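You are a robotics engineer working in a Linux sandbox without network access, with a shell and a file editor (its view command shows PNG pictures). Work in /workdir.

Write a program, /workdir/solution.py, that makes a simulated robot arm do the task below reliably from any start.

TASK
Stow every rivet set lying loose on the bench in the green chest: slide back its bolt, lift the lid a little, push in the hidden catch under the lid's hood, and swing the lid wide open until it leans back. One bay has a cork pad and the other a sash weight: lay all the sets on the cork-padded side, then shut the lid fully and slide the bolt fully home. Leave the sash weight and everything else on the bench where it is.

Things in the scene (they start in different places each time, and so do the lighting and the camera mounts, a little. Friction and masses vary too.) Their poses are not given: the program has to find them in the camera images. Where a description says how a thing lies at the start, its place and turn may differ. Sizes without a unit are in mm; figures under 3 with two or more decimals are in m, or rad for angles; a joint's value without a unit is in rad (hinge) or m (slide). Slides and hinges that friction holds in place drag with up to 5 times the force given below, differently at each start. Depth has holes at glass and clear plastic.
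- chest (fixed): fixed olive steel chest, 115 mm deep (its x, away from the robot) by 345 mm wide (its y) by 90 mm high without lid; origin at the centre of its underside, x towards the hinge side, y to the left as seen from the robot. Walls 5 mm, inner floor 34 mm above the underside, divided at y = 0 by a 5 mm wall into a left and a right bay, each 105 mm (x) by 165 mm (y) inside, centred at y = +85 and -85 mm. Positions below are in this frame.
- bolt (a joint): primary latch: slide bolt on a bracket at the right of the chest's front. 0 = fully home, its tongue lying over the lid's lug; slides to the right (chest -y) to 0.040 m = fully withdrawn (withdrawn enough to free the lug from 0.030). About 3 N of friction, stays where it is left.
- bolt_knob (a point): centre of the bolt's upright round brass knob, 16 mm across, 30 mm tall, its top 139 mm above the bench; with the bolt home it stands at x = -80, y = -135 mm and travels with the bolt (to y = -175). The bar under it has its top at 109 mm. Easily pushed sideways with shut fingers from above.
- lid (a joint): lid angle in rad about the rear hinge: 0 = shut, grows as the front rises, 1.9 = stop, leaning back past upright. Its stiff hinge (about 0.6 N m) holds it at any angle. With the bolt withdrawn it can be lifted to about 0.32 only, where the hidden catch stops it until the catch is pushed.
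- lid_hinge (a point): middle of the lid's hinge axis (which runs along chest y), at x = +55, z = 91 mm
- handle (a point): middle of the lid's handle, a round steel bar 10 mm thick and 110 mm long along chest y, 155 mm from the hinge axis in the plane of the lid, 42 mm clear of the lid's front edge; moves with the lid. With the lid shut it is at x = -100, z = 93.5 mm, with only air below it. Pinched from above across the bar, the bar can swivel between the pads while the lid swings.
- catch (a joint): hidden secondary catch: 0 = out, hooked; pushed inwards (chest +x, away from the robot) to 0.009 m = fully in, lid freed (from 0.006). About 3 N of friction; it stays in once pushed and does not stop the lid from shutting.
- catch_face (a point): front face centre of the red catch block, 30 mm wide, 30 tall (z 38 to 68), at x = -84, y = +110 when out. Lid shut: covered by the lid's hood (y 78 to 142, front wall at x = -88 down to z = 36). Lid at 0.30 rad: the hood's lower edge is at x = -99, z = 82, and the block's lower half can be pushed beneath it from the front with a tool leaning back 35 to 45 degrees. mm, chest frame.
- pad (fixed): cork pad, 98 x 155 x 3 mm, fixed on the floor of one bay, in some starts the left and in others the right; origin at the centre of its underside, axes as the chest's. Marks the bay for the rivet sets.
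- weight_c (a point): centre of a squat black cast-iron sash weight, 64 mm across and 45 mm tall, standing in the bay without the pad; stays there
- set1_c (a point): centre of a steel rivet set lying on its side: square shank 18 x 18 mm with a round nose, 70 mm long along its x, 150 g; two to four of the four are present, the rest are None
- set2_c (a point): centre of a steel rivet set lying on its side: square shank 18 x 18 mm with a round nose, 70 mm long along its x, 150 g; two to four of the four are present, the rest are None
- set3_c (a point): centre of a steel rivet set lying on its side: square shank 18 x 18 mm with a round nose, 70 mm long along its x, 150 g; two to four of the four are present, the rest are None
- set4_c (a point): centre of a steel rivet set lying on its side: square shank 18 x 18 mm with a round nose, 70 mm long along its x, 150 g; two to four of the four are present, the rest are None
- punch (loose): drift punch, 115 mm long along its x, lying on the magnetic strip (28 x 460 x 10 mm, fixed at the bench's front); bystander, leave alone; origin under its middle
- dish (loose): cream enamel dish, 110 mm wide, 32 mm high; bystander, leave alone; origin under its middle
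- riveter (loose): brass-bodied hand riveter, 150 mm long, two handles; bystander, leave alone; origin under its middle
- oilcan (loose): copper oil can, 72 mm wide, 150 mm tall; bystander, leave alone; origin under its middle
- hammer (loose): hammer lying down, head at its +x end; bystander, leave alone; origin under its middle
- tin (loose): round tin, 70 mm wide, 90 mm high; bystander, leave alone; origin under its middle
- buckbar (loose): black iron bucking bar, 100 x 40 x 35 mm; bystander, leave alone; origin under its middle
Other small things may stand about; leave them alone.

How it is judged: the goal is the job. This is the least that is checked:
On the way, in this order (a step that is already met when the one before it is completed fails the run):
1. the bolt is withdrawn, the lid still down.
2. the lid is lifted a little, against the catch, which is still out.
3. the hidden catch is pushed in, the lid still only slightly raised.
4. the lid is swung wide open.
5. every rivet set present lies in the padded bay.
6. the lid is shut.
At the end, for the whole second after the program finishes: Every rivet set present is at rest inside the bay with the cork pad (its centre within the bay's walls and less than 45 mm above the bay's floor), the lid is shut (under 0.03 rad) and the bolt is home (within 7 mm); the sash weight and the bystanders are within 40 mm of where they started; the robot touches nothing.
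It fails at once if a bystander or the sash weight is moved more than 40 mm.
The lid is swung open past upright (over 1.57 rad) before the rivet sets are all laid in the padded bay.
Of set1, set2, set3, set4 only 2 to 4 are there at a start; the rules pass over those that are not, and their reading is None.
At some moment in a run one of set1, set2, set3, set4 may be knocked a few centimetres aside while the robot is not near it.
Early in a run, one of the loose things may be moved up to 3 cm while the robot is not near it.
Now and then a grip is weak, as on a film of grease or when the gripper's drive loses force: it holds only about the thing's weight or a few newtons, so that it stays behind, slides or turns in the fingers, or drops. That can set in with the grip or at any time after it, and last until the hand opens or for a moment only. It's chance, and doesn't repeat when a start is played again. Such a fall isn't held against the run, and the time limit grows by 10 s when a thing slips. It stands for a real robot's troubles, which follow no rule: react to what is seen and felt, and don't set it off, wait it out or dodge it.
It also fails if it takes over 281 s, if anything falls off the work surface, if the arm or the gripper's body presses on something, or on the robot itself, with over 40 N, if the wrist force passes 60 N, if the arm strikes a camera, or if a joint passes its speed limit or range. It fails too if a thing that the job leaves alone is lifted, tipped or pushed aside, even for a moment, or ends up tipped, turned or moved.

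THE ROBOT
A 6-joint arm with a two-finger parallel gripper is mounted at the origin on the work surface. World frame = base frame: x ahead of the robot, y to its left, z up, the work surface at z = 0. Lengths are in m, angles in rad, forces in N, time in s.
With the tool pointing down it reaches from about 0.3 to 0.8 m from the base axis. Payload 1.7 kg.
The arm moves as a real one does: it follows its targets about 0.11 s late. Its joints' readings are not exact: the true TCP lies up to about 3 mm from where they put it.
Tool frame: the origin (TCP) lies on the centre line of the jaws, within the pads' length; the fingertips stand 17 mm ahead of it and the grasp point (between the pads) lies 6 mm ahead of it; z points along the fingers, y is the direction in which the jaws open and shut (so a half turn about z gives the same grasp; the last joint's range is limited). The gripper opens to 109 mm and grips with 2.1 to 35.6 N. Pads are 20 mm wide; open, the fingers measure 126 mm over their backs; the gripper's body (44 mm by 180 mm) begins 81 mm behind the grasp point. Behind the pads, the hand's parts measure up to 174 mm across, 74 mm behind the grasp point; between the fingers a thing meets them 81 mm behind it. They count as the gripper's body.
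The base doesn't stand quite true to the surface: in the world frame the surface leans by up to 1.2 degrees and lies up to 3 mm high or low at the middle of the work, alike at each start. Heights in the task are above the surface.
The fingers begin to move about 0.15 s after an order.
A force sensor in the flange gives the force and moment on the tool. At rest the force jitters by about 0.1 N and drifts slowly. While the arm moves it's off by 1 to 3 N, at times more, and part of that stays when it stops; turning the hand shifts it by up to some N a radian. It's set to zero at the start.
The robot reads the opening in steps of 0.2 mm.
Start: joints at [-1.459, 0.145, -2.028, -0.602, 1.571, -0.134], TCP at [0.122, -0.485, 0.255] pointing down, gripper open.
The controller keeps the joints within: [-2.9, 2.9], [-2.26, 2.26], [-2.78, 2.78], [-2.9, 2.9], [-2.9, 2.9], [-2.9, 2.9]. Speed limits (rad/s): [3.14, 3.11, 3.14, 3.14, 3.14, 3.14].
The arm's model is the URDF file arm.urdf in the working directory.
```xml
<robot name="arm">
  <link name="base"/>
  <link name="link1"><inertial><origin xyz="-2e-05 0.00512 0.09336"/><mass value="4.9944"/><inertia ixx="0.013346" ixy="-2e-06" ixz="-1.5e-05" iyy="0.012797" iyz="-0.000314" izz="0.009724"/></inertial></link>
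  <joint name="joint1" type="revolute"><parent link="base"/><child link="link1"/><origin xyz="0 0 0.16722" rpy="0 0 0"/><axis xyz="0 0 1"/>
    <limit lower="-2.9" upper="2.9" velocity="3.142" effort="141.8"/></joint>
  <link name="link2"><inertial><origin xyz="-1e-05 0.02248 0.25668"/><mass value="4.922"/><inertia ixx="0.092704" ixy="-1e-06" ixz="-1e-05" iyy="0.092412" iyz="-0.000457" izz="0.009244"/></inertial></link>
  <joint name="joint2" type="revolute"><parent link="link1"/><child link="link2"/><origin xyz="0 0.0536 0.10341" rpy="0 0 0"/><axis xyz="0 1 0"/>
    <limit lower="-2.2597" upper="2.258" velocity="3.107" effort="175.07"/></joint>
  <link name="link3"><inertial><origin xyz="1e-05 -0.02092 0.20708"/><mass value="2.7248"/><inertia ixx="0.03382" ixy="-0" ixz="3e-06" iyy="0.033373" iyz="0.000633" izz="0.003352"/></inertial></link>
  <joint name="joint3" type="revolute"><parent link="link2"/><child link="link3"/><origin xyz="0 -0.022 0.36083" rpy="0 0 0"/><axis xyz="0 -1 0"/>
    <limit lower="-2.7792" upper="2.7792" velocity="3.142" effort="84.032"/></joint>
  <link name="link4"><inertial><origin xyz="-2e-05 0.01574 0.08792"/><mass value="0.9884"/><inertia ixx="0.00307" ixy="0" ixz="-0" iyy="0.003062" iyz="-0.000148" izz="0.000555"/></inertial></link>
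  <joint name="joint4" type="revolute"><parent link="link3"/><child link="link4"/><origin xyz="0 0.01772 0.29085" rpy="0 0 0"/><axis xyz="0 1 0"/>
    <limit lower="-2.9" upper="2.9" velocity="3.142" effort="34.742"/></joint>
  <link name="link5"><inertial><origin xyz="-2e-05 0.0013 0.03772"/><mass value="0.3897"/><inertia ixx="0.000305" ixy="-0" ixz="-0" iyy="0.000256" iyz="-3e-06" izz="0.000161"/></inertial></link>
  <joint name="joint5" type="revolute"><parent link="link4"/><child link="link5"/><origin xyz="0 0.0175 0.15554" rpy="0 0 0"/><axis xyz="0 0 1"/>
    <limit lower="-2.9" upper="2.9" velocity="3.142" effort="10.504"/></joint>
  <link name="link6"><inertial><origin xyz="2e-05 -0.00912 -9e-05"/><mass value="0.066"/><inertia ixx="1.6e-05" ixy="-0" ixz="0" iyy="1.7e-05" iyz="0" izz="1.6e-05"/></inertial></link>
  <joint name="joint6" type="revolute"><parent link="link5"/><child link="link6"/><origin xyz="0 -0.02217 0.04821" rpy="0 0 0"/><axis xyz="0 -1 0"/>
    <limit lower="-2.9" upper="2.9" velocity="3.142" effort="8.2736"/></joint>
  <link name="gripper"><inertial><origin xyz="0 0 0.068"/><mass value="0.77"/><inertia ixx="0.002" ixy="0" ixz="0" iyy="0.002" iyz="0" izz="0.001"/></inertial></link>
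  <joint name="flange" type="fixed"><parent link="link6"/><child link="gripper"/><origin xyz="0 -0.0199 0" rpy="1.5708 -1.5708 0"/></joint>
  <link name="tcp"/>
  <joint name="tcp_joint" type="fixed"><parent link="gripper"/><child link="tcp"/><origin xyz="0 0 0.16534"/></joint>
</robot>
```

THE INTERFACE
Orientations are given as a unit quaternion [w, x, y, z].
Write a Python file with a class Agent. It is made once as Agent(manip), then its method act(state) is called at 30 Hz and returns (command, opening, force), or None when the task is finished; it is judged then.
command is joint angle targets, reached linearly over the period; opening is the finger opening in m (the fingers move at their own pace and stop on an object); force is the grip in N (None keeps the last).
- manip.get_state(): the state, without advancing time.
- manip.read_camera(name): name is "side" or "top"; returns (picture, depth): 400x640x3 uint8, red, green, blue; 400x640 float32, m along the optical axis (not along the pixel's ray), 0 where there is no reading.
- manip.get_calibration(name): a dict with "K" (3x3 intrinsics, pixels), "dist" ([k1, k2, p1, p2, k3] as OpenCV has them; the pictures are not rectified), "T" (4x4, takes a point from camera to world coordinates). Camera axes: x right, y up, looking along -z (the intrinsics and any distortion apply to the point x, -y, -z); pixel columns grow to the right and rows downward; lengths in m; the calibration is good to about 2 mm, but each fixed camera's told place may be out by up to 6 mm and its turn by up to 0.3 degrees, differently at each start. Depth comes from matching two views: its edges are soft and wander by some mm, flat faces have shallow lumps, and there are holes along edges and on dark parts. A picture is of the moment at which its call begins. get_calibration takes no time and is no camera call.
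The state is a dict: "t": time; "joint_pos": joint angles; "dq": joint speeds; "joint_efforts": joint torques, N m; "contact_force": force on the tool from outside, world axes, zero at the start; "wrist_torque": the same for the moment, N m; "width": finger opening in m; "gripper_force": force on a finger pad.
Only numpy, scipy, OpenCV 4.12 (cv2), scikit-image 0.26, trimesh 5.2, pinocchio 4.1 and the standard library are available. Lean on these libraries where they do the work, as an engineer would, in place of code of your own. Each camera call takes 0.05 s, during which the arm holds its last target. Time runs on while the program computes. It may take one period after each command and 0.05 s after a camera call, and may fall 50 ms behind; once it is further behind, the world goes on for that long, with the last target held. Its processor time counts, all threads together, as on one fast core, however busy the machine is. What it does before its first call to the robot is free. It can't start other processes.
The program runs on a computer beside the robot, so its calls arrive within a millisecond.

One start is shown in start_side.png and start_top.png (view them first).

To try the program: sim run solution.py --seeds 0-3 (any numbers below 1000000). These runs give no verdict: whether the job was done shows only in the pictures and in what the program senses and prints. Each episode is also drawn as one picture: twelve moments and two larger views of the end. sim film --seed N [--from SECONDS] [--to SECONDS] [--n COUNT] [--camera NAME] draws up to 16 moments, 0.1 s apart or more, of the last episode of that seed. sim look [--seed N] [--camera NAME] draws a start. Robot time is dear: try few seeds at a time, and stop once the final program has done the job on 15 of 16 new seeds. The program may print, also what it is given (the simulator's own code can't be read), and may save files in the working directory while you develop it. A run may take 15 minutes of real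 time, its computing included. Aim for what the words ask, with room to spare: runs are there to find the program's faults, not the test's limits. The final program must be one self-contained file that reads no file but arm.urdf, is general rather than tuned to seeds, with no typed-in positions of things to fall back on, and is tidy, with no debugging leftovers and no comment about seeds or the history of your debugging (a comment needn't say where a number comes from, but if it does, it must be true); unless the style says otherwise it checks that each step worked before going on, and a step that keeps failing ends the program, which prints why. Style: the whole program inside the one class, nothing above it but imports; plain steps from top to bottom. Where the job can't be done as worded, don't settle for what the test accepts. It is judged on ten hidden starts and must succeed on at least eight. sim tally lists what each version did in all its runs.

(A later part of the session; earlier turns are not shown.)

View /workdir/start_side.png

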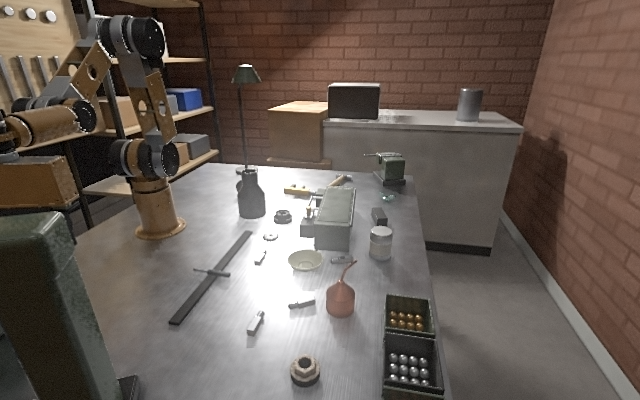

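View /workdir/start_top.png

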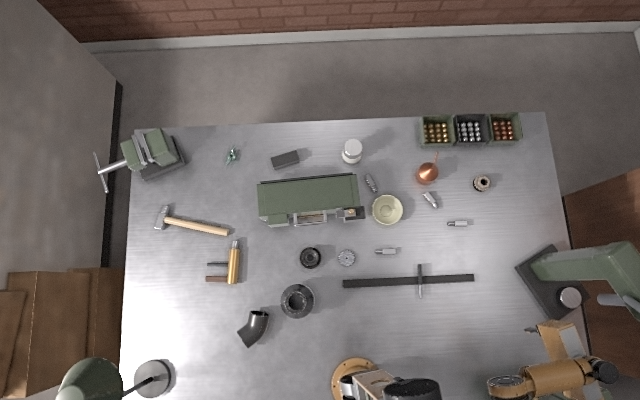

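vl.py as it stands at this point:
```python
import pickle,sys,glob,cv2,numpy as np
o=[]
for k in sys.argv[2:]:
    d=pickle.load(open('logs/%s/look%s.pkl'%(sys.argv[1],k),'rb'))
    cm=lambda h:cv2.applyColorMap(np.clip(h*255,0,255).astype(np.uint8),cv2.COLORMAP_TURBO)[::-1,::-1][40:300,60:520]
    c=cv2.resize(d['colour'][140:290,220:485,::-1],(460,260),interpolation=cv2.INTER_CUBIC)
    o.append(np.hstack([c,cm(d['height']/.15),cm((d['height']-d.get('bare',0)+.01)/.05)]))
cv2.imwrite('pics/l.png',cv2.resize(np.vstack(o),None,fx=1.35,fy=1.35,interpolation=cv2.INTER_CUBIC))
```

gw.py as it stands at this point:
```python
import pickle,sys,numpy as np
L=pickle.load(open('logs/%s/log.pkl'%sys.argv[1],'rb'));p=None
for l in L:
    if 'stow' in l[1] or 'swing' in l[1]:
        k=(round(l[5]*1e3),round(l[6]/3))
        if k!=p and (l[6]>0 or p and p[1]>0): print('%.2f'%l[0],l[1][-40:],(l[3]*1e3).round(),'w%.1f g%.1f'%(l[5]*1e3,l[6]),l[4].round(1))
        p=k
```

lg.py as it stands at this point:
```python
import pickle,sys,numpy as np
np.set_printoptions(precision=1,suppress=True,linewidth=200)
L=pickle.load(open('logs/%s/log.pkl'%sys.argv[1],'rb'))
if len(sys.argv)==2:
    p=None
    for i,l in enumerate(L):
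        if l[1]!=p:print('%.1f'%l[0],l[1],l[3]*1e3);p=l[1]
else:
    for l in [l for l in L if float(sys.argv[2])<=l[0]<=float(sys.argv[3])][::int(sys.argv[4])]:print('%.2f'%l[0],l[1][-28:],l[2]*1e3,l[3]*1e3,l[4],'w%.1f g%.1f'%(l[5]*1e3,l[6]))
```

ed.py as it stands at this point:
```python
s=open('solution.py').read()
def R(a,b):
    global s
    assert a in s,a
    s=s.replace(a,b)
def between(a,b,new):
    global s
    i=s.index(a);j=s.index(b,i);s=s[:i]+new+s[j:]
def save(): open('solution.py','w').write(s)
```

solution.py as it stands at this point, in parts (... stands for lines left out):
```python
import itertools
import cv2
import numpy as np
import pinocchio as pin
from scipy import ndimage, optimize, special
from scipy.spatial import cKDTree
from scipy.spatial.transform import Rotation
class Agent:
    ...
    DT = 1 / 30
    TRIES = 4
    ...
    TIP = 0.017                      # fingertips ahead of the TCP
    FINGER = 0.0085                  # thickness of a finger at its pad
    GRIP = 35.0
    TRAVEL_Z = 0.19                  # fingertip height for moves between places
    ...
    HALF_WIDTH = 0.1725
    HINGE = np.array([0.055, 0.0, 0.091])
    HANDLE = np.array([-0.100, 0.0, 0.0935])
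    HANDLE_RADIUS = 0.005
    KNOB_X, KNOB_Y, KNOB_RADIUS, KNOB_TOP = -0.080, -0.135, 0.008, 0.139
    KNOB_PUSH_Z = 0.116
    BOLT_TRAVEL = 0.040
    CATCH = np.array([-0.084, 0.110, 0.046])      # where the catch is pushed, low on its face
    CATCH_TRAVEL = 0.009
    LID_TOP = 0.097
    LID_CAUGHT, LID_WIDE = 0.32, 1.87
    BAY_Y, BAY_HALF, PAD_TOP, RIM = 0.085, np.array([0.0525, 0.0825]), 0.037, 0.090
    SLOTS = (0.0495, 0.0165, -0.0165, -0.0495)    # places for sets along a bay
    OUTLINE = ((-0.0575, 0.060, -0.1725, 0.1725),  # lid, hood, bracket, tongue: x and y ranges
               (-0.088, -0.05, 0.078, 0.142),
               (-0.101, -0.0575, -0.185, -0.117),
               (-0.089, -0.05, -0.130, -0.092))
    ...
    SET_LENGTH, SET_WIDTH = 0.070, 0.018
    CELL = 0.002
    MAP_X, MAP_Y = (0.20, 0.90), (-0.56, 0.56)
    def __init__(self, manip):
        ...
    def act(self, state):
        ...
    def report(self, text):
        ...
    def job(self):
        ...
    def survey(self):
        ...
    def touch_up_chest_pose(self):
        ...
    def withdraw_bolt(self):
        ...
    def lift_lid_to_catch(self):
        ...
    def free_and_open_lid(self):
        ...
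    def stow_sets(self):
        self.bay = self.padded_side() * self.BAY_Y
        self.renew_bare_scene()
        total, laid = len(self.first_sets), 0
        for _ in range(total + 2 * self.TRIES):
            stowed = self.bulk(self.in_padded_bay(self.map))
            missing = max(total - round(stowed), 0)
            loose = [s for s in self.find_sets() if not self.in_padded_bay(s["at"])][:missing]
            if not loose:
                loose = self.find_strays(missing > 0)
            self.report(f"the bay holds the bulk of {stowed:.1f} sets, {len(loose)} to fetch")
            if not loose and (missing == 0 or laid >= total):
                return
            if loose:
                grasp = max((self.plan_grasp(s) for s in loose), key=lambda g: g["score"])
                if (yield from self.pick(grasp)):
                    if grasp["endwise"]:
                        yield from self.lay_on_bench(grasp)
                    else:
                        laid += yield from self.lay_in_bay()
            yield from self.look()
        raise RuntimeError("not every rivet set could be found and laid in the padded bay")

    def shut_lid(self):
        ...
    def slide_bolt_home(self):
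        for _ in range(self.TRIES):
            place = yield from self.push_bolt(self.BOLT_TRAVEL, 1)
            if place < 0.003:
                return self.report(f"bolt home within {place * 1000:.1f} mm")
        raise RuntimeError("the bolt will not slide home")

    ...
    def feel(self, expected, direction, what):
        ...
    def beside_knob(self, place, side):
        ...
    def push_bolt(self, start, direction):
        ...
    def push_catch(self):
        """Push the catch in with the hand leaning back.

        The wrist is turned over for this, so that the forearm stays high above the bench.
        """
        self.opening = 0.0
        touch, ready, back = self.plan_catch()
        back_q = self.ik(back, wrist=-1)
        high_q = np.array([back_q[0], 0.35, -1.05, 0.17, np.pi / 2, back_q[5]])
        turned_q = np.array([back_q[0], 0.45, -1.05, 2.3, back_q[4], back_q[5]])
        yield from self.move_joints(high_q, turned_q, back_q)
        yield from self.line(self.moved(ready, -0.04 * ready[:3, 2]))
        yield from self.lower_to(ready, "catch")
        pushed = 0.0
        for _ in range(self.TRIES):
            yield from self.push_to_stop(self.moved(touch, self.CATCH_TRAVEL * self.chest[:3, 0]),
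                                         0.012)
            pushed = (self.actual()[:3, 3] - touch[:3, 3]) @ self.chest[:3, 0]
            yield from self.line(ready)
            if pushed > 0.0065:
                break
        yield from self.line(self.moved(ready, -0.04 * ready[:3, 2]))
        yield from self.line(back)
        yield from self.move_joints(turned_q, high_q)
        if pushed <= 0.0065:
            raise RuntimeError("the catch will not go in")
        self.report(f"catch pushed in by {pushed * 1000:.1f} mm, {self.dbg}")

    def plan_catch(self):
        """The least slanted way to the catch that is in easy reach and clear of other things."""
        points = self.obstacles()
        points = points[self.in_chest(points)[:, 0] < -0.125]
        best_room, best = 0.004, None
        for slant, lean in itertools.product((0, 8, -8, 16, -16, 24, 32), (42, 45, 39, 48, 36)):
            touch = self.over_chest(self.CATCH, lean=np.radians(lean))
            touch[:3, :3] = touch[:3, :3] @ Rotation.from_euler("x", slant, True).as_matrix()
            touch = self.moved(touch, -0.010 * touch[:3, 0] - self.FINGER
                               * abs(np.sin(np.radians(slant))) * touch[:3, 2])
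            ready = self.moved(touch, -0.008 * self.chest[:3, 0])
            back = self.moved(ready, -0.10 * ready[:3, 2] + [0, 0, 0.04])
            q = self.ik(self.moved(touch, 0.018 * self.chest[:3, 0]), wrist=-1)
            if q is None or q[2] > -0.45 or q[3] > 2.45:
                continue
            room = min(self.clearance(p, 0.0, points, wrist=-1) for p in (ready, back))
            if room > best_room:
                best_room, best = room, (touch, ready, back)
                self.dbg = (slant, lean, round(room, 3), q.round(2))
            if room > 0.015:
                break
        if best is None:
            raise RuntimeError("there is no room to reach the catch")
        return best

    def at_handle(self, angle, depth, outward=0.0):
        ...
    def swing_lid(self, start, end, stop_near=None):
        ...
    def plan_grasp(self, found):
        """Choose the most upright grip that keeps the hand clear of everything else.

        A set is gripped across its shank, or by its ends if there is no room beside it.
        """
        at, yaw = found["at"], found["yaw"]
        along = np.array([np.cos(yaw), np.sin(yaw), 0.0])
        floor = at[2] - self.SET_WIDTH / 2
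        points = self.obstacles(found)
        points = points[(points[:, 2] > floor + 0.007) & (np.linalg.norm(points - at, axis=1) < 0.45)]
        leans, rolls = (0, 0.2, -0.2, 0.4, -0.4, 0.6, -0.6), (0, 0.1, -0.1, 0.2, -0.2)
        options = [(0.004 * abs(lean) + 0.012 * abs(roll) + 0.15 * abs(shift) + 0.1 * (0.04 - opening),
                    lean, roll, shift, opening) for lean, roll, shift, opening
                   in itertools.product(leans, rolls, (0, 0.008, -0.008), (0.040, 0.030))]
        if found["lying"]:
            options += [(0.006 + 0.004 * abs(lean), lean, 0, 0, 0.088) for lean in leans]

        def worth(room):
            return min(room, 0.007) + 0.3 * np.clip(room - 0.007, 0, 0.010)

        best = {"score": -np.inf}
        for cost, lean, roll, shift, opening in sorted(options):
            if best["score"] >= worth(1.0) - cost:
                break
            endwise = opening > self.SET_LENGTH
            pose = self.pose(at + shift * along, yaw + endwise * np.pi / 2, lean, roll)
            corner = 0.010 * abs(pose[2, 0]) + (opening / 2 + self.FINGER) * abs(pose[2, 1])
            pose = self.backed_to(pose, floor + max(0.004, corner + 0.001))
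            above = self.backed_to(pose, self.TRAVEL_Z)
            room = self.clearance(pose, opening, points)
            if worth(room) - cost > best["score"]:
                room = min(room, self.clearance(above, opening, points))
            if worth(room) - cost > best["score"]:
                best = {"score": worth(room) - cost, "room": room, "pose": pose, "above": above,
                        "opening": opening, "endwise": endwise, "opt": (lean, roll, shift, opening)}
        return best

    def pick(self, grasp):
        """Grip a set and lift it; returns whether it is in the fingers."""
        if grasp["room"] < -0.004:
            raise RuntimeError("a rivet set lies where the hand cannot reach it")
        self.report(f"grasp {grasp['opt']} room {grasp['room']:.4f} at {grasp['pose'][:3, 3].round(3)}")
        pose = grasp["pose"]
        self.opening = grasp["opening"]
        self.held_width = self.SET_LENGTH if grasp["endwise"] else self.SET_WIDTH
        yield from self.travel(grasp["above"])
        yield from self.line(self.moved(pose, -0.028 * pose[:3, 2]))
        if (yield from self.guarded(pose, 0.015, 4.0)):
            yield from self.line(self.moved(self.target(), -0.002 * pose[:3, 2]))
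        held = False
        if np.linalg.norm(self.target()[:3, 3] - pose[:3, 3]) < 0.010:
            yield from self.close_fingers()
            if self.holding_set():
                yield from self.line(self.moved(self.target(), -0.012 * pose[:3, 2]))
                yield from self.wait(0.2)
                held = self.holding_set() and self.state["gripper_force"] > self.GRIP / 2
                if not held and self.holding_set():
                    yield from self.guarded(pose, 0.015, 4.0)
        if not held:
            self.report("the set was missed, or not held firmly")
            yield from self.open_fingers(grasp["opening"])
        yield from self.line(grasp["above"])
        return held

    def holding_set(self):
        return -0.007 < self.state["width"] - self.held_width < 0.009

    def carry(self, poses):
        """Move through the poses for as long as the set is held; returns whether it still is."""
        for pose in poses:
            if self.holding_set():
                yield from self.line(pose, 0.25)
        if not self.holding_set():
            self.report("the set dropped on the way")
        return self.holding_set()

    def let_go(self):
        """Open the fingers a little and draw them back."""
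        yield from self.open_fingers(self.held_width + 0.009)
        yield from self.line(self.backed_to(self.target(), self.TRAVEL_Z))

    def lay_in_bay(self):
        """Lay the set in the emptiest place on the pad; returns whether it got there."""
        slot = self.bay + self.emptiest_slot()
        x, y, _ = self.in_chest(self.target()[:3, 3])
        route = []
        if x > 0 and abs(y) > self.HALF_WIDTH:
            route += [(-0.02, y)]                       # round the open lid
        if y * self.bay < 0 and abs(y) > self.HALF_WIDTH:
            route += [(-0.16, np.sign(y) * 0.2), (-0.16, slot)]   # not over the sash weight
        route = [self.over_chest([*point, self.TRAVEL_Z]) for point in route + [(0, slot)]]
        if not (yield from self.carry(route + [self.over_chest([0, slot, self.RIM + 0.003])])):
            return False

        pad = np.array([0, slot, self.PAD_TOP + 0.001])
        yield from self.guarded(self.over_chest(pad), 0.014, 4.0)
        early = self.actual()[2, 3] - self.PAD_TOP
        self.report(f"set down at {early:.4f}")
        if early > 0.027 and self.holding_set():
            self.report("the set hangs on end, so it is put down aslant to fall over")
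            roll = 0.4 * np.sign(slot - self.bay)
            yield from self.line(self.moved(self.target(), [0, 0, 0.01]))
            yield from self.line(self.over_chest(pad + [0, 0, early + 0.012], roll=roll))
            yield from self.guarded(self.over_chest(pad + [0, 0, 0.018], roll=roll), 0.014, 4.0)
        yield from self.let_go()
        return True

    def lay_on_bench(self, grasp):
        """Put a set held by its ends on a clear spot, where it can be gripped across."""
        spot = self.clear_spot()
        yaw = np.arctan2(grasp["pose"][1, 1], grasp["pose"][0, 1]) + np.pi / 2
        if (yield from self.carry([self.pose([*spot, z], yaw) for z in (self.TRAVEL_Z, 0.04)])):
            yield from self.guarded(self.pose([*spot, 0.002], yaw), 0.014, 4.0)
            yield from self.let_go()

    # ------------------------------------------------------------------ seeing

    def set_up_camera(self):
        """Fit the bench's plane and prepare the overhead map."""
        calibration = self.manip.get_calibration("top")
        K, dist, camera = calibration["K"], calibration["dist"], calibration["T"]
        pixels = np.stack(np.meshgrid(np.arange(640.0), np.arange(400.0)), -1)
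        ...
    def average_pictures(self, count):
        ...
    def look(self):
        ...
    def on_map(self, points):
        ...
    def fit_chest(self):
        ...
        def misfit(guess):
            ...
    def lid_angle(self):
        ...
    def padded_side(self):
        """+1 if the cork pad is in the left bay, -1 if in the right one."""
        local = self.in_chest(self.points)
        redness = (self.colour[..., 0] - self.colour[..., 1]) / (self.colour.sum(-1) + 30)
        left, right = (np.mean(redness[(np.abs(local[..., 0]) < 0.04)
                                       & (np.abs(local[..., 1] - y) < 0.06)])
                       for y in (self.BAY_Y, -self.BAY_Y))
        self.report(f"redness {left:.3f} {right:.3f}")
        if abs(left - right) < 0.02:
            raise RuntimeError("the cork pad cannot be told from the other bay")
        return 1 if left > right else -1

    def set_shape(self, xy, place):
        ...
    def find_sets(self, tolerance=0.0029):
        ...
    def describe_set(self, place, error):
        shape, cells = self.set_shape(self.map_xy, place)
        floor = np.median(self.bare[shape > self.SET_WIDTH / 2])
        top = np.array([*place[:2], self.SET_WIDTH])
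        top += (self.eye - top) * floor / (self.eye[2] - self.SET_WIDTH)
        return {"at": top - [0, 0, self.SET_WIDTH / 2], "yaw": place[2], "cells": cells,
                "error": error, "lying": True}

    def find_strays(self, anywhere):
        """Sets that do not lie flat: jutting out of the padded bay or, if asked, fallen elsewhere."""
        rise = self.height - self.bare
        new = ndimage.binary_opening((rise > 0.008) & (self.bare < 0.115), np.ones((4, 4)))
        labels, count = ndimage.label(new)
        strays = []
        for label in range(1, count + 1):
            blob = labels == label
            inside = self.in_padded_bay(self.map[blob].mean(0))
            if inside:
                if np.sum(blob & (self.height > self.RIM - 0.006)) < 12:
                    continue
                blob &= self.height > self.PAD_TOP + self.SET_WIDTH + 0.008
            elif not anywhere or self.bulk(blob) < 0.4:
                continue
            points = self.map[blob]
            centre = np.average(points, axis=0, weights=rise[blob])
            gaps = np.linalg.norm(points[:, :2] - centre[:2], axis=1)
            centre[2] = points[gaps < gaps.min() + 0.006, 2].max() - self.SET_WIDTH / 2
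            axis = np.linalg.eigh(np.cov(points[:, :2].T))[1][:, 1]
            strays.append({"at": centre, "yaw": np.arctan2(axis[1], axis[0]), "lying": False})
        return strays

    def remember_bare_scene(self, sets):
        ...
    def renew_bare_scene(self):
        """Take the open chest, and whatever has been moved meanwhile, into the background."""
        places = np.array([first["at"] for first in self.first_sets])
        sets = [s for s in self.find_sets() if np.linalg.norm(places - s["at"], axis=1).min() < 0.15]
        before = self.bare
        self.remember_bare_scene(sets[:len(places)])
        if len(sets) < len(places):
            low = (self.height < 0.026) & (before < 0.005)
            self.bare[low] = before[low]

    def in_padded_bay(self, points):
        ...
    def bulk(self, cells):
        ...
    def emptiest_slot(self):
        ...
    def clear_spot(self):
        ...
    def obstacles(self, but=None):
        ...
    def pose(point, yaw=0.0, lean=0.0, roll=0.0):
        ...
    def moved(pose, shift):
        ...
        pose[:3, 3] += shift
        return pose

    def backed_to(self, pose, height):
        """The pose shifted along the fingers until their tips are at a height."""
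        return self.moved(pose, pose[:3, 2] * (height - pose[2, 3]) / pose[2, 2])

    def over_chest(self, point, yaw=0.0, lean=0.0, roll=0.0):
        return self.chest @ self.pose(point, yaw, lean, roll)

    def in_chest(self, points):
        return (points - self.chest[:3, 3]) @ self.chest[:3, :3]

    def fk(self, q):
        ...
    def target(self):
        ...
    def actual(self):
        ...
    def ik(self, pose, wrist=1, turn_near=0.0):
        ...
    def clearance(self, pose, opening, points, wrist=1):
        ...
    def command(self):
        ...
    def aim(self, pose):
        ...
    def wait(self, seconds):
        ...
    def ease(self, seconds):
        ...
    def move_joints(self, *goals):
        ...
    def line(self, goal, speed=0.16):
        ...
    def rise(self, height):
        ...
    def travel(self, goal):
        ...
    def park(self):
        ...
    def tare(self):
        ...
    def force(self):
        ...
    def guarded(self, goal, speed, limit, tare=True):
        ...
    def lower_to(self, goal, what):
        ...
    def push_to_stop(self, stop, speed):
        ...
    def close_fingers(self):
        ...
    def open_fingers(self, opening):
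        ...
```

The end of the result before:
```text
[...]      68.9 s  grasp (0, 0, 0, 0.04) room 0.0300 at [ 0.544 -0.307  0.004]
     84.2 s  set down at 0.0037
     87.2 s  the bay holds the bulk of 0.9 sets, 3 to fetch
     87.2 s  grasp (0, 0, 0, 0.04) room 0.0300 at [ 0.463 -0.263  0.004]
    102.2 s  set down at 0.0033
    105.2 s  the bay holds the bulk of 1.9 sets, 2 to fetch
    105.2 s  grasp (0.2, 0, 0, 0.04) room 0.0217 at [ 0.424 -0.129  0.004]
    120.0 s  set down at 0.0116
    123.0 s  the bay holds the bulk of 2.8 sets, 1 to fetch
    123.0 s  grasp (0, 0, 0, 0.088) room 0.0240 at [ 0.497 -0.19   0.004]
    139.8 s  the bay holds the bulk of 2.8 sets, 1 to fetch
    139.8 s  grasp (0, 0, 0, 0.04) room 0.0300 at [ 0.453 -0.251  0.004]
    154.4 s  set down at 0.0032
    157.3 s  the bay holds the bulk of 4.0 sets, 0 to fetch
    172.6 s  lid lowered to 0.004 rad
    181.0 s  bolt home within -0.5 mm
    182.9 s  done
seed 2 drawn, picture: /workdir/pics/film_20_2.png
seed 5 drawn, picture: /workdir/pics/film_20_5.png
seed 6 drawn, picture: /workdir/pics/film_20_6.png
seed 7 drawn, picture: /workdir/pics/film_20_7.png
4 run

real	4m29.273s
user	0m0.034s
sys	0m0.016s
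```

```bash
cd /workdir; python3 vl.py 315366 0 2 4 5; python3 gw.py 315366 | awk '$1>110 && $1<130'; python3 lg.py 315366 114 128 8
```

View /workdir/pics/l.png

```text
116.50 stow_sets/pick/close_fingers/wait [-114. -206.    4.] w18.0 g15.7 [ 0.1 -0.5  0.8]
116.53 stow_sets/pick/close_fingers/wait [-114. -206.    4.] w17.8 g34.8 [ 0.6 -0.6  0.3]
126.57 sets/lay_in_bay/let_go/open_fingers/wait [ 1. 69. 85.] w18.2 g0.0 [-1.5  0.1  3.2]
126.60 sets/lay_in_bay/let_go/open_fingers/wait [ 1. 69. 85.] w21.2 g0.1 [-1.6 -0.2  2.3]
126.63 sets/lay_in_bay/let_go/open_fingers/wait [ 1. 69. 85.] w24.1 g0.0 [-1.  -0.8  3.1]
114.00 stow_sets/pick/guarded/tare [-118.  -209.9   31.9] [-118.6 -209.7   31.5] [-1.3 -0.9  0.9] w39.9 g0.0
114.27 stow_sets/pick/guarded [-117.6 -209.5   28.9] [-117.3 -210.1   32.3] [-0.1  0.3  0.1] w39.9 g0.0
114.53 stow_sets/pick/guarded [-117. -209.   25.] [-117.2 -209.3   27.3] [-0.5 -0.4  0.4] w39.9 g0.0
114.80 stow_sets/pick/guarded [-116.4 -208.5   21.1] [-116.6 -208.7   23.1] [0.3 0.3 0.6] w39.9 g0.0
115.07 stow_sets/pick/guarded [-115.8 -207.9   17.2] [-116.1 -208.2   19.1] [ 0.5 -0.2  0.4] w39.9 g0.0
115.33 stow_sets/pick/guarded [-115.2 -207.4   13.2] [-115.5 -207.7   15.2] [ 0.2 -0.4  0.6] w39.9 g0.0
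115.60 stow_sets/pick/guarded [-114.6 -206.9    9.3] [-114.9 -207.1   11.3] [-0.4 -0.6  0.1] w39.9 g0.0
115.87 stow_sets/pick/guarded [-114.  -206.3    5.4] [-114.3 -206.6    7.3] [ 0.6 -0.7  0.6] w39.9 g0.0
116.13 stow_sets/pick/guarded [-113.9 -206.2    4.4] [-114.1 -206.1    4.1] [ 1.1 -0.2  0.2] w39.9 g0.0
116.40 sets/pick/close_fingers/wait [-113.9 -206.2    4.4] [-114.  -206.1    4.2] [ 1.1 -0.5  0.1] w32.6 g0.0
116.67 stow_sets/pick/line [-113.9 -206.2    4.5] [-114.  -206.2    4.2] [ 0.7 -0.4 -0.2] w17.8 g34.8
116.93 stow_sets/pick/line [-115.6 -207.8   16.1] [-112.9 -206.6    9.3] [ 1.5 -0.5 -2.1] w17.8 g34.8
117.20 stow_sets/pick/line [-115.6 -207.8   16.2] [-114.2 -207.5   17.5] [ 0.5 -0.5 -2.3] w17.8 g34.8
117.47 stow_sets/pick/line [-117.7 -209.6   29.9] [-117.  -207.8   17.6] [ 0.2  0.4 -2.6] w17.8 g34.8
117.73 stow_sets/pick/line [-125.1 -216.3   79. ] [-123.7 -211.6   46.8] [  1.5  -1.4 -15.1] w17.7 g35.0
118.00 stow_sets/pick/line [-134.6 -224.9  142.2] [-131.2 -220.3  109.4] [-0.3 -0.3 -2.5] w17.7 g35.0
118.27 stow_sets/pick/line [-140.7 -230.4  183. ] [-140.3 -227.3  165.7] [ 0.5 -1.2 -1.6] w17.7 g35.0
118.53 w_sets/lay_in_bay/carry/line [-141.8 -231.4  190. ] [-143.3 -230.5  188.5] [ 0.9 -1.  -2.6] w17.7 g35.0
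118.80 w_sets/lay_in_bay/carry/line [-146.4 -223.5  190. ] [-143.7 -231.5  189. ] [ 0.6 -1.1 -1.7] w17.7 g35.0
119.07 w_sets/lay_in_bay/carry/line [-156.5 -206.   190. ] [-150.9 -217.5  190. ] [-0.3 -0.5 -1.2] w17.7 g35.0
119.33 w_sets/lay_in_bay/carry/line [-160. -200.  190.] [-160.2 -202.2  188.6] [ 0.4 -0.7 -1.4] w17.7 g35.0
119.60 w_sets/lay_in_bay/carry/line [-160. -191.  190.] [-160.6 -199.4  189. ] [ 0.4  0.9 -2.1] w17.7 g35.0
119.87 w_sets/lay_in_bay/carry/line [-160.  -146.3  190. ] [-159.5 -173.6  190.4] [-0.6  0.6 -1.3] w17.7 g35.0
120.13 w_sets/lay_in_bay/carry/line [-160.   -70.9  190. ] [-160.3 -110.9  189.8] [-0.1  0.8 -2. ] w17.7 g35.0
120.40 w_sets/lay_in_bay/carry/line [-160.     6.6  190. ] [-162.5  -30.4  190.1] [ 0.7  0.8 -0.2] w17.7 g35.0
120.67 w_sets/lay_in_bay/carry/line [-160.    56.1  190. ] [-161.    36.2  192.2] [ 0.5  2.8 -1.4] w17.7 g35.0
120.93 w_sets/lay_in_bay/carry/line [-160.    68.5  190. ] [-160.7   66.   191.2] [ 0.2  1.1 -1.2] w17.7 g35.0
121.20 w_sets/lay_in_bay/carry/line [-152.6   68.5  190. ] [-159.2   68.4  190.3] [ 0.4  0.9 -1.5] w17.7 g35.0
121.47 w_sets/lay_in_bay/carry/line [-110.7   68.5  190. ] [-136.    70.2  190.6] [-0.6  2.6 -0.1] w17.7 g35.0
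121.73 w_sets/lay_in_bay/carry/line [-49.3  68.5 190. ] [-80.6  70.3 190.1] [ 0.7  2.6 -1.3] w17.7 g35.0
122.00 w_sets/lay_in_bay/carry/line [ -7.4  68.5 190. ] [-25.   70.2 189. ] [-0.2  2.6 -2. ] w17.7 g35.0
122.27 w_sets/lay_in_bay/carry/line [ -0.   68.5 190. ] [ -1.6  69.9 188.6] [ 1.1  1.  -1.7] w17.7 g35.0
122.53 w_sets/lay_in_bay/carry/line [ -0.   68.5 172.8] [  0.2  68.9 187.6] [ 1.3  1.9 -0.7] w17.7 g35.0
122.80 w_sets/lay_in_bay/carry/line [  0.   68.5 126.1] [  1.   68.6 152.6] [-0.   0.6 -0.3] w17.7 g35.0
123.07 w_sets/lay_in_bay/carry/line [ 0.  68.5 95. ] [ -0.1  68.3 105.8] [ 0.6  1.8 -1. ] w17.7 g35.0
123.33 lay_in_bay/guarded/tare/wait [ 0.  68.5 93. ] [ 0.2 68.2 93.1] [ 0.7  0.8 -0.1] w17.7 g35.0
123.60 stow_sets/lay_in_bay/guarded [-0.  68.5 92.5] [ 0.2 68.2 93.1] [-0.  -0.1  0.1] w17.7 g35.0
123.87 stow_sets/lay_in_bay/guarded [ 0.  68.5 88.8] [ 0.5 68.4 92.1] [-0.6 -0.2  0.1] w17.7 g35.0
124.13 stow_sets/lay_in_bay/guarded [ 0.  68.5 85.1] [ 0.1 68.3 87. ] [-1.5  0.1  0.9] w17.7 g35.0
124.40 stow_sets/lay_in_bay/line [ 0.5 68.4 95.8] [ 0.6 68.4 86.8] [-0.1  1.1  0.5] w17.7 g35.0
124.67 stow_sets/lay_in_bay/line [ 0.2 68.5 98.3] [-0.8 63.9 94.5] [-0.3  0.8 -1.7] w17.7 g35.0
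124.93 lay_in_bay/guarded/tare/wait [-0.  68.5 99.6] [ -0.2  70.3 101.3] [ 0.7  0.6 -2.5] w17.7 g35.0
125.20 sets/lay_in_bay/guarded/tare [-0.  68.5 99.6] [ -0.1  68.1 100.8] [ 0.1  0.4 -1.4] w17.7 g35.0
125.47 stow_sets/lay_in_bay/guarded [ 0.  68.5 95.8] [-0.7 67.8 97.4] [-0.9  0.1  0.4] w17.7 g35.0
125.73 stow_sets/lay_in_bay/guarded [-0.  68.5 92.1] [ 0.  67.9 93.9] [-0.9 -0.6  1.3] w17.7 g35.0
126.00 stow_sets/lay_in_bay/guarded [-0.  68.5 88.4] [ 1.2 68.2 91.2] [-1.  -1.   1.5] w17.7 g35.0
126.27 stow_sets/lay_in_bay/guarded [-0.  68.5 84.6] [ 0.4 68.5 86.9] [-0.9 -0.9  0.1] w17.7 g35.0
126.53 bay/let_go/open_fingers/wait [ 0.7 68.6 85.4] [ 0.8 68.6 85. ] [-1.8 -0.6  5.2] w17.7 g35.0
126.80 _sets/lay_in_bay/let_go/line [ 0.7 69.3 87.1] [ 0.8 68.6 84.9] [-1.  -0.8  2.9] w26.9 g0.0
127.07 _sets/lay_in_bay/let_go/line [  0.6  80.7 114.2] [-2.3 72.1 91.3] [-0.5 -1.   2.1] w27.0 g0.0
127.33 _sets/lay_in_bay/let_go/line [  0.5 100.6 161.2] [ -0.5  90.  135.1] [-0.9 -1.   1.8] w27.0 g0.0
127.60 _sets/lay_in_bay/let_go/line [  0.4 112.1 188.3] [  0.3 107.9 177.8] [-0.5  1.1  1.7] w27.0 g0.0
127.87 s/look/look/park/move_joints [  1.5 107.  190.4] [  0.1 112.6 188.8] [-1.6 -0.6  1.2] w27.0 g0.0
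```

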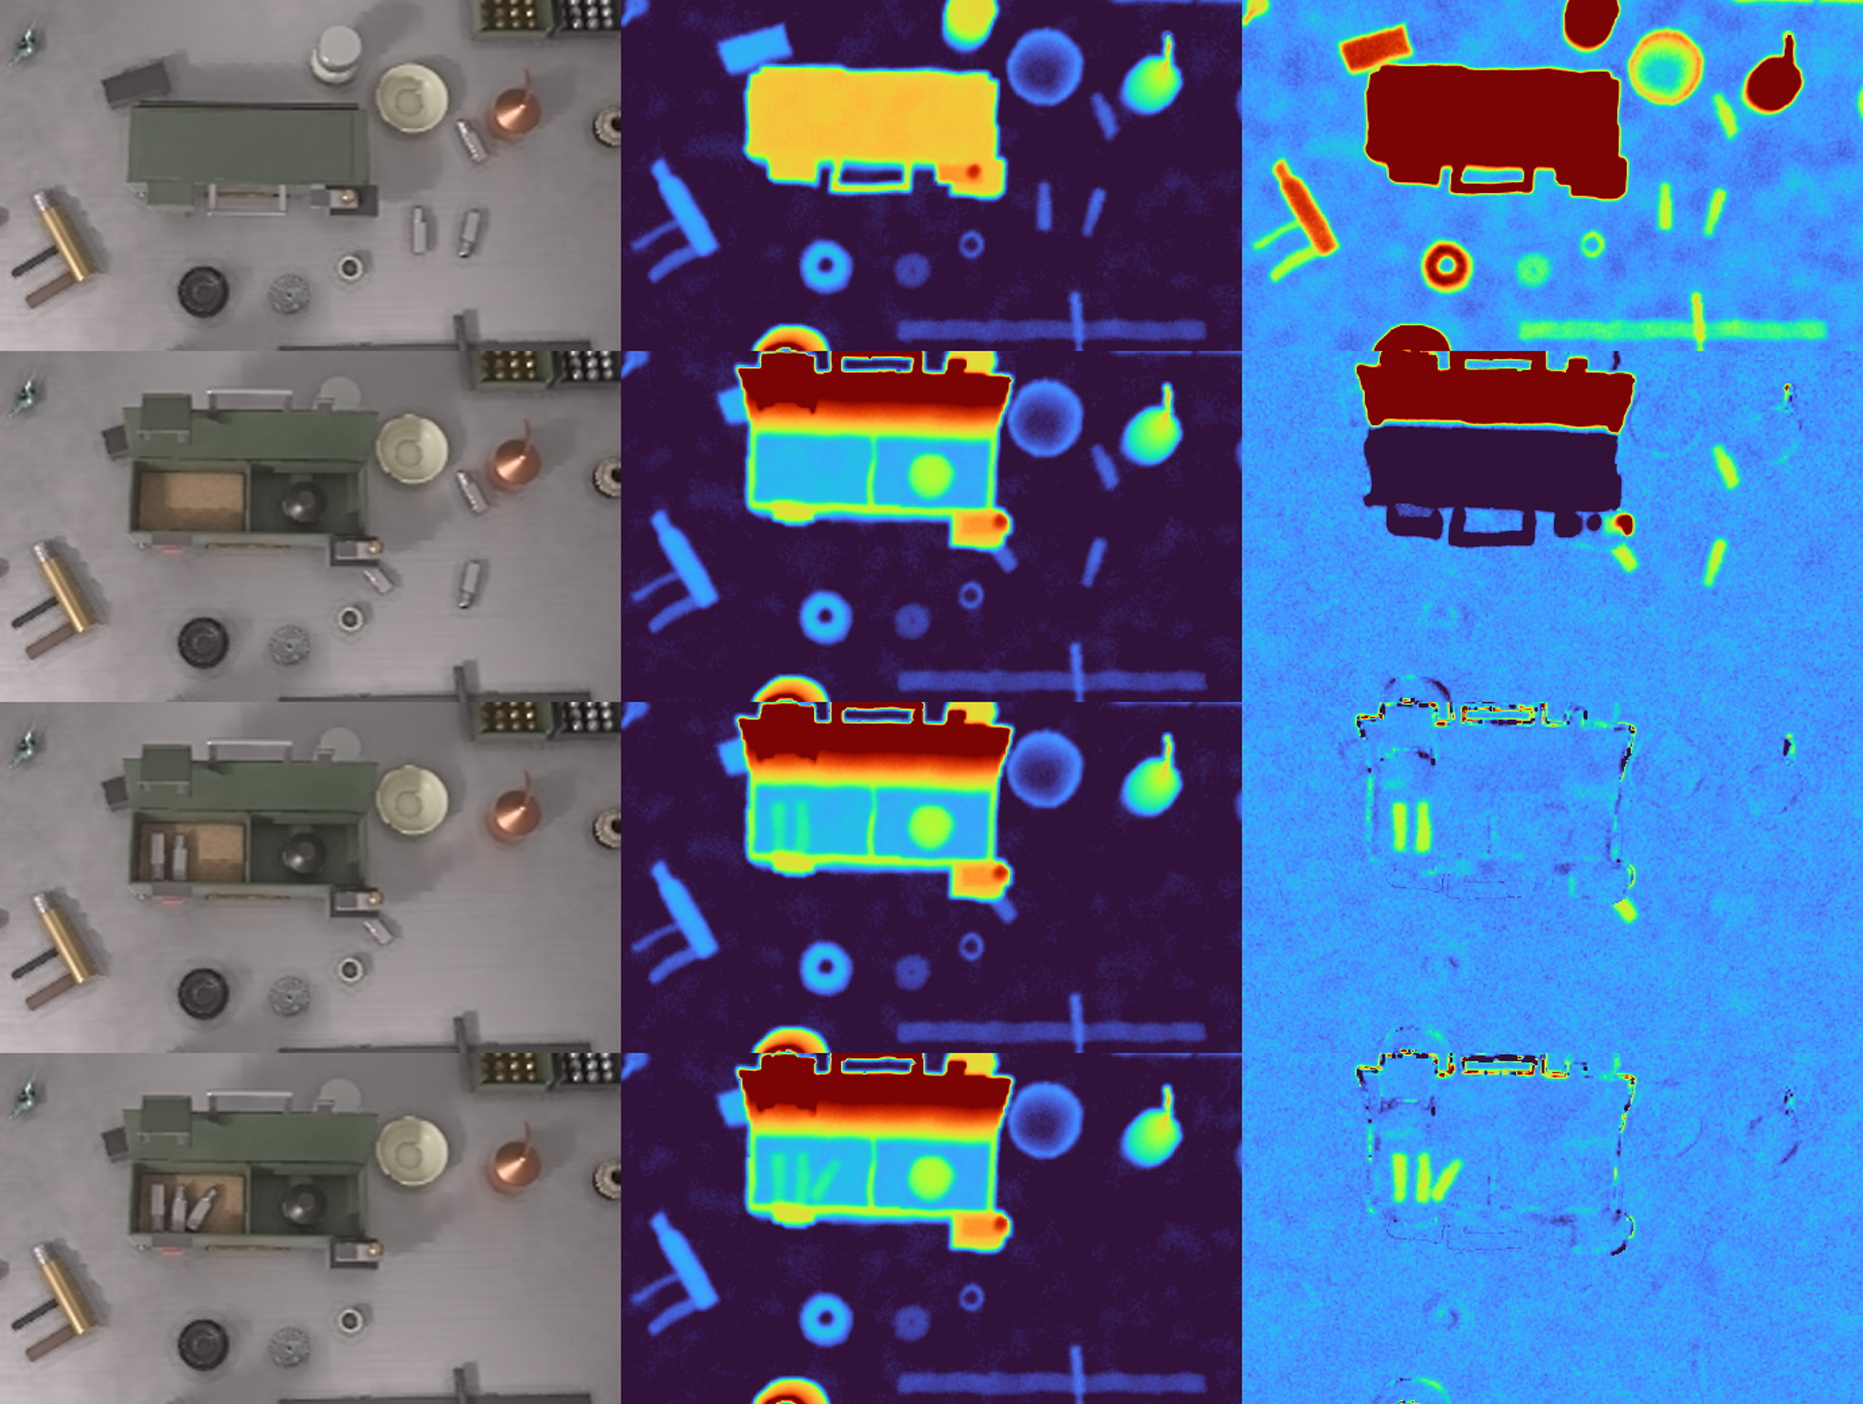

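```bash
cd /workdir; python3 - <<'E'
from ed import *
R('''                    if grasp["endwise"]:
                        yield from self.lay_on_bench(grasp)''','''                    if grasp["regrip"]:
                        yield from self.lay_on_bench()''')
R("(0.006 + 0.004 * abs(lean), lean, 0, 0, 0.088) for lean in leans]","(0.007 + 0.004 * abs(lean) + 0.2 * abs(shift), lean, 0, shift, 0.088)\n                        for lean, shift in itertools.product(leans, (0, 0.005, -0.005))]")
R("        along = np.array([np.cos(yaw), np.sin(yaw), 0.0])\n","")
R('''            pose = self.pose(at + shift * along, yaw + endwise * np.pi / 2, lean, roll)
''','''            heading = yaw + endwise * np.pi / 2
            pose = self.pose(at + shift * np.array([np.cos(heading), np.sin(heading), 0]),
                             heading, lean, roll)
''')
R('''            above = self.backed_to(pose, self.TRAVEL_Z)
            room = self.clearance(pose, opening, points)
            if worth(room) - cost > best["score"]:
                room = min(room, self.clearance(above, opening, points))
''','''            room = self.clearance(pose, opening, points)
            if worth(room) - cost > best["score"]:
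                above = self.backed_to(pose, self.TRAVEL_Z)
                room = min(room, self.clearance(above, opening, points))
''')
between('''                best = {"score": worth(room)''','''    def holding_set''','''                best = {"score": worth(room) - cost, "room": room, "pose": pose,
                        "opening": opening, "endwise": endwise}
        best["regrip"] = best["endwise"] or not (found["whole"] or self.in_padded_bay(at))
        best["way out"] = self.way_out(found)
        return best

    def way_out(self, found):
        """How a set must be drawn aside to come up clear of the bolt's overhanging bracket."""
        along = np.array([np.cos(found["yaw"]), np.sin(found["yaw"]), 0.0])
        x0, x1, y0, y1 = self.OUTLINE[2]
        middle, half = np.array([x0 + x1, y0 + y1]) / 2, np.array([x1 - x0, y1 - y0]) / 2
        reach = 0.040 if found["whole"] else 0.055
        body = self.in_chest(found["at"] + np.linspace(-reach, reach, 9)[:, None] * along)
        away = np.minimum(body[4] - [*middle, 0], 0) * [1, 1, 0]
        if found["at"][2] > 0.03 or not away.any():
            return np.zeros(3)
        away /= np.linalg.norm(away)
        for distance in np.arange(0, 0.06, 0.01):
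            if np.all(np.any(np.abs((body + distance * away)[:, :2] - middle) > half + 0.012, axis=1)):
                break
        return self.chest[:3, :3] @ away * distance

    def pick(self, grasp):
        """Grip a set and lift it; returns whether it is in the fingers."""
        if grasp["room"] < -0.004:
            raise RuntimeError("a rivet set lies where the hand cannot reach it")
        pose = grasp["pose"]
        self.opening = grasp["opening"]
        self.held_width = self.SET_LENGTH if grasp["endwise"] else self.SET_WIDTH
        yield from self.travel(self.backed_to(pose, self.TRAVEL_Z))
        yield from self.line(self.moved(pose, -0.028 * pose[:3, 2]))
        if (yield from self.guarded(pose, 0.015, 4.0)):
            yield from self.line(self.moved(self.target(), -0.002 * pose[:3, 2]))
        held = False
        if np.linalg.norm(self.target()[:3, 3] - pose[:3, 3]) < 0.010:
            yield from self.close_fingers()
            if self.holding_set():
                yield from self.line(self.moved(self.target(), -0.012 * pose[:3, 2]))
                yield from self.wait(0.2)
                held = self.holding_set() and self.state["gripper_force"] > self.GRIP / 2
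                if not held and self.holding_set():
                    yield from self.guarded(pose, 0.015, 4.0)
        if not held:
            self.report("the set was missed, or not held firmly")
            yield from self.open_fingers(grasp["opening"])
        elif grasp["way out"].any():
            yield from self.line(self.backed_to(pose, 0.030))
            yield from self.line(self.moved(self.target(), grasp["way out"]))
        yield from self.line(self.backed_to(self.target(), self.TRAVEL_Z))
        return held

''')
between("    def let_go","    def lay_in_bay",'''    def set_down(self, place, room_side):
        """Lower the set until it touches the surface at place, let go and draw back.

        A set that hangs on end is put down aslant, to fall towards +y or -y of place's heading.
        """
        yield from self.guarded(self.moved(place, [0, 0, 0.001]), 0.014, 4.0)
        early = self.actual()[2, 3] - place[2, 3]
        if early > 0.027 and self.holding_set():
            self.report("the set hangs on end and is put down aslant")
            place = place.copy()
            place[:3, :3] = place[:3, :3] @ Rotation.from_euler("x", -0.4 * room_side).as_matrix()
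            yield from self.line(self.moved(self.target(), [0, 0, 0.01]))
            yield from self.line(self.moved(place, [0, 0, early + 0.012]))
            yield from self.guarded(self.moved(place, [0, 0, 0.018]), 0.014, 4.0)
        yield from self.open_fingers(self.held_width + 0.009)
        yield from self.line(self.backed_to(self.target(), self.TRAVEL_Z))

''')
between("\n        pad = np.array([0, slot","    # ------------------------------------------------------------------ seeing",'''        yield from self.set_down(self.over_chest([0, slot, self.PAD_TOP]), np.sign(self.bay - slot))
        return True

    def lay_on_bench(self):
        """Put a set that is held awkwardly on a clear spot, where it can be gripped afresh."""
        spot, jaws = self.clear_spot(), self.target()[:3, 1]
        yaw = np.arctan2(jaws[1], jaws[0]) + np.pi / 2
        if (yield from self.carry([self.pose([*spot, z], yaw) for z in (self.TRAVEL_Z, 0.06)])):
            yield from self.set_down(self.pose([*spot, 0.0], yaw), 1)

''')
R("def over_chest(self, point, yaw=0.0, lean=0.0, roll=0.0):\n        return self.chest @ self.pose(point, yaw, lean, roll)","def over_chest(self, point, yaw=0.0, lean=0.0):\n        return self.chest @ self.pose(point, yaw, lean)")
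R('"error": error, "lying": True}','"error": error, "lying": True, "whole": True}')
R("self.bulk(blob) < 0.4","not 0.25 < self.bulk(blob) < 2.5")
R('''            strays.append({"at": centre, "yaw": np.arctan2(axis[1], axis[0]), "lying": False})''','''            lying = np.ptp(points[:, :2] @ axis) > 0.058 and rise[blob].max() < 0.028
            strays.append({"at": centre, "yaw": np.arctan2(axis[1], axis[0]),
                           "lying": lying, "whole": False})''')
R("            centre[2] = points[gaps < gaps.min() + 0.006, 2].max() - self.SET_WIDTH / 2\n","            top = max(points[gaps < gaps.min() + 0.006, 2].max(), self.SET_WIDTH)\n            centre[2] = top - self.SET_WIDTH / 2\n")
R('"""Sets that do not lie flat: jutting out of the padded bay or, if asked, fallen elsewhere."""','"""Sets jutting out of the padded bay or, if asked, tilted or half hidden elsewhere."""')
R('''            low = (self.height < 0.026) & (before < 0.005)
            self.bare[low] = before[low]
''','''            # Low new things may then be a set, unless a bystander has just left a place close by.
            at_chest = np.all(np.abs(self.in_chest(self.map)[..., :2]) < [0.13, 0.21], axis=-1)
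            left = ndimage.binary_opening((before - self.height > 0.006) & ~at_chest, np.ones((3, 3)))
            explained = cv2.dilate(left.astype(np.uint8), np.ones((35, 35))) > 0
            for found in sets:
                explained[found["cells"]] = False
            low = (self.height < 0.026) & (before < 0.005) & ~explained
            self.bare[low] = before[low]
''')
R(", {self.dbg}","")
R("                self.dbg = (slant, lean, round(room, 3), q.round(2))\n","")
R('''        self.report(f"redness {left:.3f} {right:.3f}")\n''',"")
R('''self.report(f"bolt home within {place * 1000:.1f} mm")''','''self.report(f"bolt home within {abs(place) * 1000:.1f} mm")''')
save()
E
cat >> wrap.txt <<'E'
    def pick(s,g):
        p=g['pose'];s.report('  grasp at %s tilt %.2f open %.3f room %.4f regrip %s out %s'%(p[:3,3].round(3),np.arccos(-p[2,2]),g['opening'],g['room'],g['regrip'],g['way out'].round(3)))
        return (yield from super().pick(g))
E
cat > fault.txt <<'E'
Dev=Agent
class Agent(Dev):
    n=0;hold=0;done=()
    def act(s,st):
        r=super().act(st)
        if r is None or not s.log: return r
        nm,p=s.log[-1][1],s.log[-1][3];ang=np.arctan2(p[2]+.015-.091,.055-p[0]);k=int(s.dir[5:])%3
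        ev={'o':'open_lid' in nm and nm.endswith('swing_lid') and ang>(.8,1.3,1.55)[k],
            'c':'shut_lid' in nm and nm.endswith('swing_lid') and ang<(1.25,.6,1.0)[k],
            'd':'lay_in_bay/carry' in nm and abs(p[1])<(.175,.14,.2)[k]}
        for e,v in ev.items():
            if v and e not in s.done: s.done+=(e,);s.hold=12;s.report('  FAULT %s %s %.2f'%(e,p.round(3),ang))
        if s.hold: s.hold-=1;return r[0],.03,r[2]
        return r
E
cat solution.py wrap.txt fault.txt > devf.py; time sim run devf.py --seeds 6,8,9,10
```

```text
seed 6: stopped at 72.73 s: the force at the wrist passed 60 N (72.73 s, 0.34 s of it while the program computed)
  peaks (forces smoothed over 0.04 s; joint_speed as a share of its limit): {'wrist_N': 65.05, 'joint_speed': 0.69}
  printed:
    LOG logs/315366
      0.3 s  found the chest and 3 rivet sets
      5.5 s  lid felt +1.5 mm from where it was seen
     12.6 s  handle felt +1.5 mm from where it was seen
     20.3 s  chest's end felt -0.6 mm from where it was seen
     29.0 s  bolt withdrawn by 39.9 mm
     39.8 s  lid lifted to 0.345 rad
     56.6 s  catch pushed in by 10.7 mm
     64.2 s    FAULT o [-0.052 -0.     0.189] 0.81
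     64.5 s  the handle slipped
     67.3 s  lid swung to 0.936 rad
seed 8: ran (217.42 s, 1.61 s of it while the program computed)
  peaks (forces smoothed over 0.04 s; joint_speed as a share of its limit): {'wrist_N': 58.35, 'joint_speed': 0.69}
  printed:
    LOG logs/319383
      0.4 s  found the chest and 2 rivet sets
      5.8 s  lid felt +4.2 mm from where it was seen
     12.8 s  handle felt +1.0 mm from where it was seen
     21.2 s  chest's end felt +2.8 mm from where it was seen
     29.8 s  bolt withdrawn by 39.9 mm
     41.0 s  lid lifted to 0.332 rad
     59.7 s  catch pushed in by 11.2 mm
     67.5 s    FAULT o [-0.052 -0.     0.187] 0.80
     67.7 s  the handle slipped
     70.6 s  lid swung to 0.915 rad
     79.2 s  lid swung to 0.930 rad
     91.4 s  lid swung to 1.898 rad
     91.4 s  the bay holds the bulk of 0.0 sets, 1 to fetch
     91.4 s    grasp at [ 0.468 -0.31   0.004] tilt 0.00 open 0.040 room 0.0300 regrip False out [ 0. -0.  0.]
    101.2 s    FAULT d [-0.16  -0.169  0.19 ] 0.49
    102.5 s  the set dropped on the way
    104.1 s  the bay holds the bulk of 0.1 sets, 1 to fetch
    104.1 s    grasp at [ 0.409 -0.014  0.006] tilt 0.20 open 0.040 room 0.0164 regrip False out [-0. -0.  0.]
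    121.6 s  the bay holds the bulk of 1.1 sets, 2 to fetch
    121.6 s    grasp at [0.648 0.014 0.123] tilt 0.40 open 0.040 room 0.0087 regrip True out [0. 0. 0.]
    127.8 s  the set was missed, or not held firmly
    130.5 s  the bay holds the bulk of 1.0 sets, 1 to fetch
    130.5 s    grasp at [ 0.669 -0.103  0.036] tilt 0.28 open 0.030 room -0.0001 regrip True out [0. 0. 0.]
    136.9 s  the set was missed, or not held firmly
    140.1 s  the bay holds the bulk of 1.1 sets, 1 to fetch
    140.1 s    grasp at [ 0.679 -0.116  0.016] tilt 0.60 open 0.030 room 0.0062 regrip True out [ 0. -0.  0.]
    153.6 s  the set hangs on end and is put down aslant
    158.8 s  the bay holds the bulk of 1.1 sets, 1 to fetch
    158.8 s    grasp at [ 0.588 -0.242  0.004] tilt 0.00 open 0.040 room 0.0298 regrip False out [ 0. -0.  0.]
    180.4 s  the bay holds the bulk of 2.0 sets, 0 to fetch
    188.9 s    FAULT c [0.004 0.    0.225] 1.24
    189.1 s  the handle slipped
    192.0 s  lid lowered to 1.134 rad
    205.8 s  lid lowered to 0.008 rad
    214.3 s  bolt home within 0.7 mm
    216.1 s  done
seed 9: ran (186.56 s, 1.27 s of it while the program computed)
  peaks (forces smoothed over 0.04 s; joint_speed as a share of its limit): {'wrist_N': 36.27, 'joint_speed': 0.69}
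  printed:
    LOG logs/334297
      0.3 s  found the chest and 3 rivet sets
      5.6 s  lid felt +2.0 mm from where it was seen
     12.0 s  handle felt -4.4 mm from where it was seen
     19.8 s  chest's end felt -3.9 mm from where it was seen
     28.3 s  bolt withdrawn by 40.1 mm
     39.8 s  lid lifted to 0.337 rad
     56.5 s  catch pushed in by 10.2 mm
     64.8 s    FAULT o [ 0.015 -0.     0.228] 1.31
     65.1 s  the handle slipped
     68.0 s  lid swung to 1.418 rad
     79.3 s  lid swung to 1.890 rad
     79.3 s  the bay holds the bulk of 0.0 sets, 3 to fetch
     79.3 s    grasp at [ 0.556 -0.23   0.004] tilt 0.00 open 0.040 room 0.0300 regrip False out [ 0. -0.  0.]
     89.4 s    FAULT d [-0.16  -0.133  0.19 ] 0.49
     90.6 s  the set dropped on the way
     92.3 s  the bay holds the bulk of 0.0 sets, 3 to fetch
     92.3 s    grasp at [0.419 0.2   0.004] tilt 0.00 open 0.040 room 0.0227 regrip False out [-0. -0.  0.]
    110.3 s  the bay holds the bulk of 0.9 sets, 2 to fetch
    110.3 s    grasp at [ 0.474 -0.127  0.004] tilt 0.00 open 0.040 room 0.0167 regrip False out [-0. -0.  0.]
    130.3 s  the bay holds the bulk of 1.8 sets, 1 to fetch
    130.3 s    grasp at [ 0.554 -0.158  0.008] tilt 0.41 open 0.040 room 0.0158 regrip False out [ 0. -0.  0.]
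    149.7 s  the bay holds the bulk of 2.8 sets, 0 to fetch
    159.4 s    FAULT c [-0.074  0.     0.163] 0.59
    159.6 s  the handle slipped
    162.5 s  lid lowered to 0.502 rad
    174.8 s  lid lowered to 0.006 rad
    183.2 s  bolt home within 0.3 mm
    185.2 s  done
seed 10: ran (10.85 s, 0.37 s of it while the program computed)
  peaks (forces smoothed over 0.04 s; joint_speed as a share of its limit): {'wrist_N': 24.26, 'joint_speed': 0.64}
  printed:
    LOG logs/315875
      0.3 s  found the chest and 4 rivet sets
      5.2 s  lid felt -2.5 mm from where it was seen
    Stopped at 10 s: the fingers met something on their way to the handle
seed 6 drawn, picture: /workdir/pics/film_24_6.png
seed 8 drawn, picture: /workdir/pics/film_24_8.png
seed 9 drawn, picture: /workdir/pics/film_24_9.png
seed 10 drawn, picture: /workdir/pics/film_24_10.png
4 run

real	5m21.939s
user	0m0.041s
sys	0m0.005s
```

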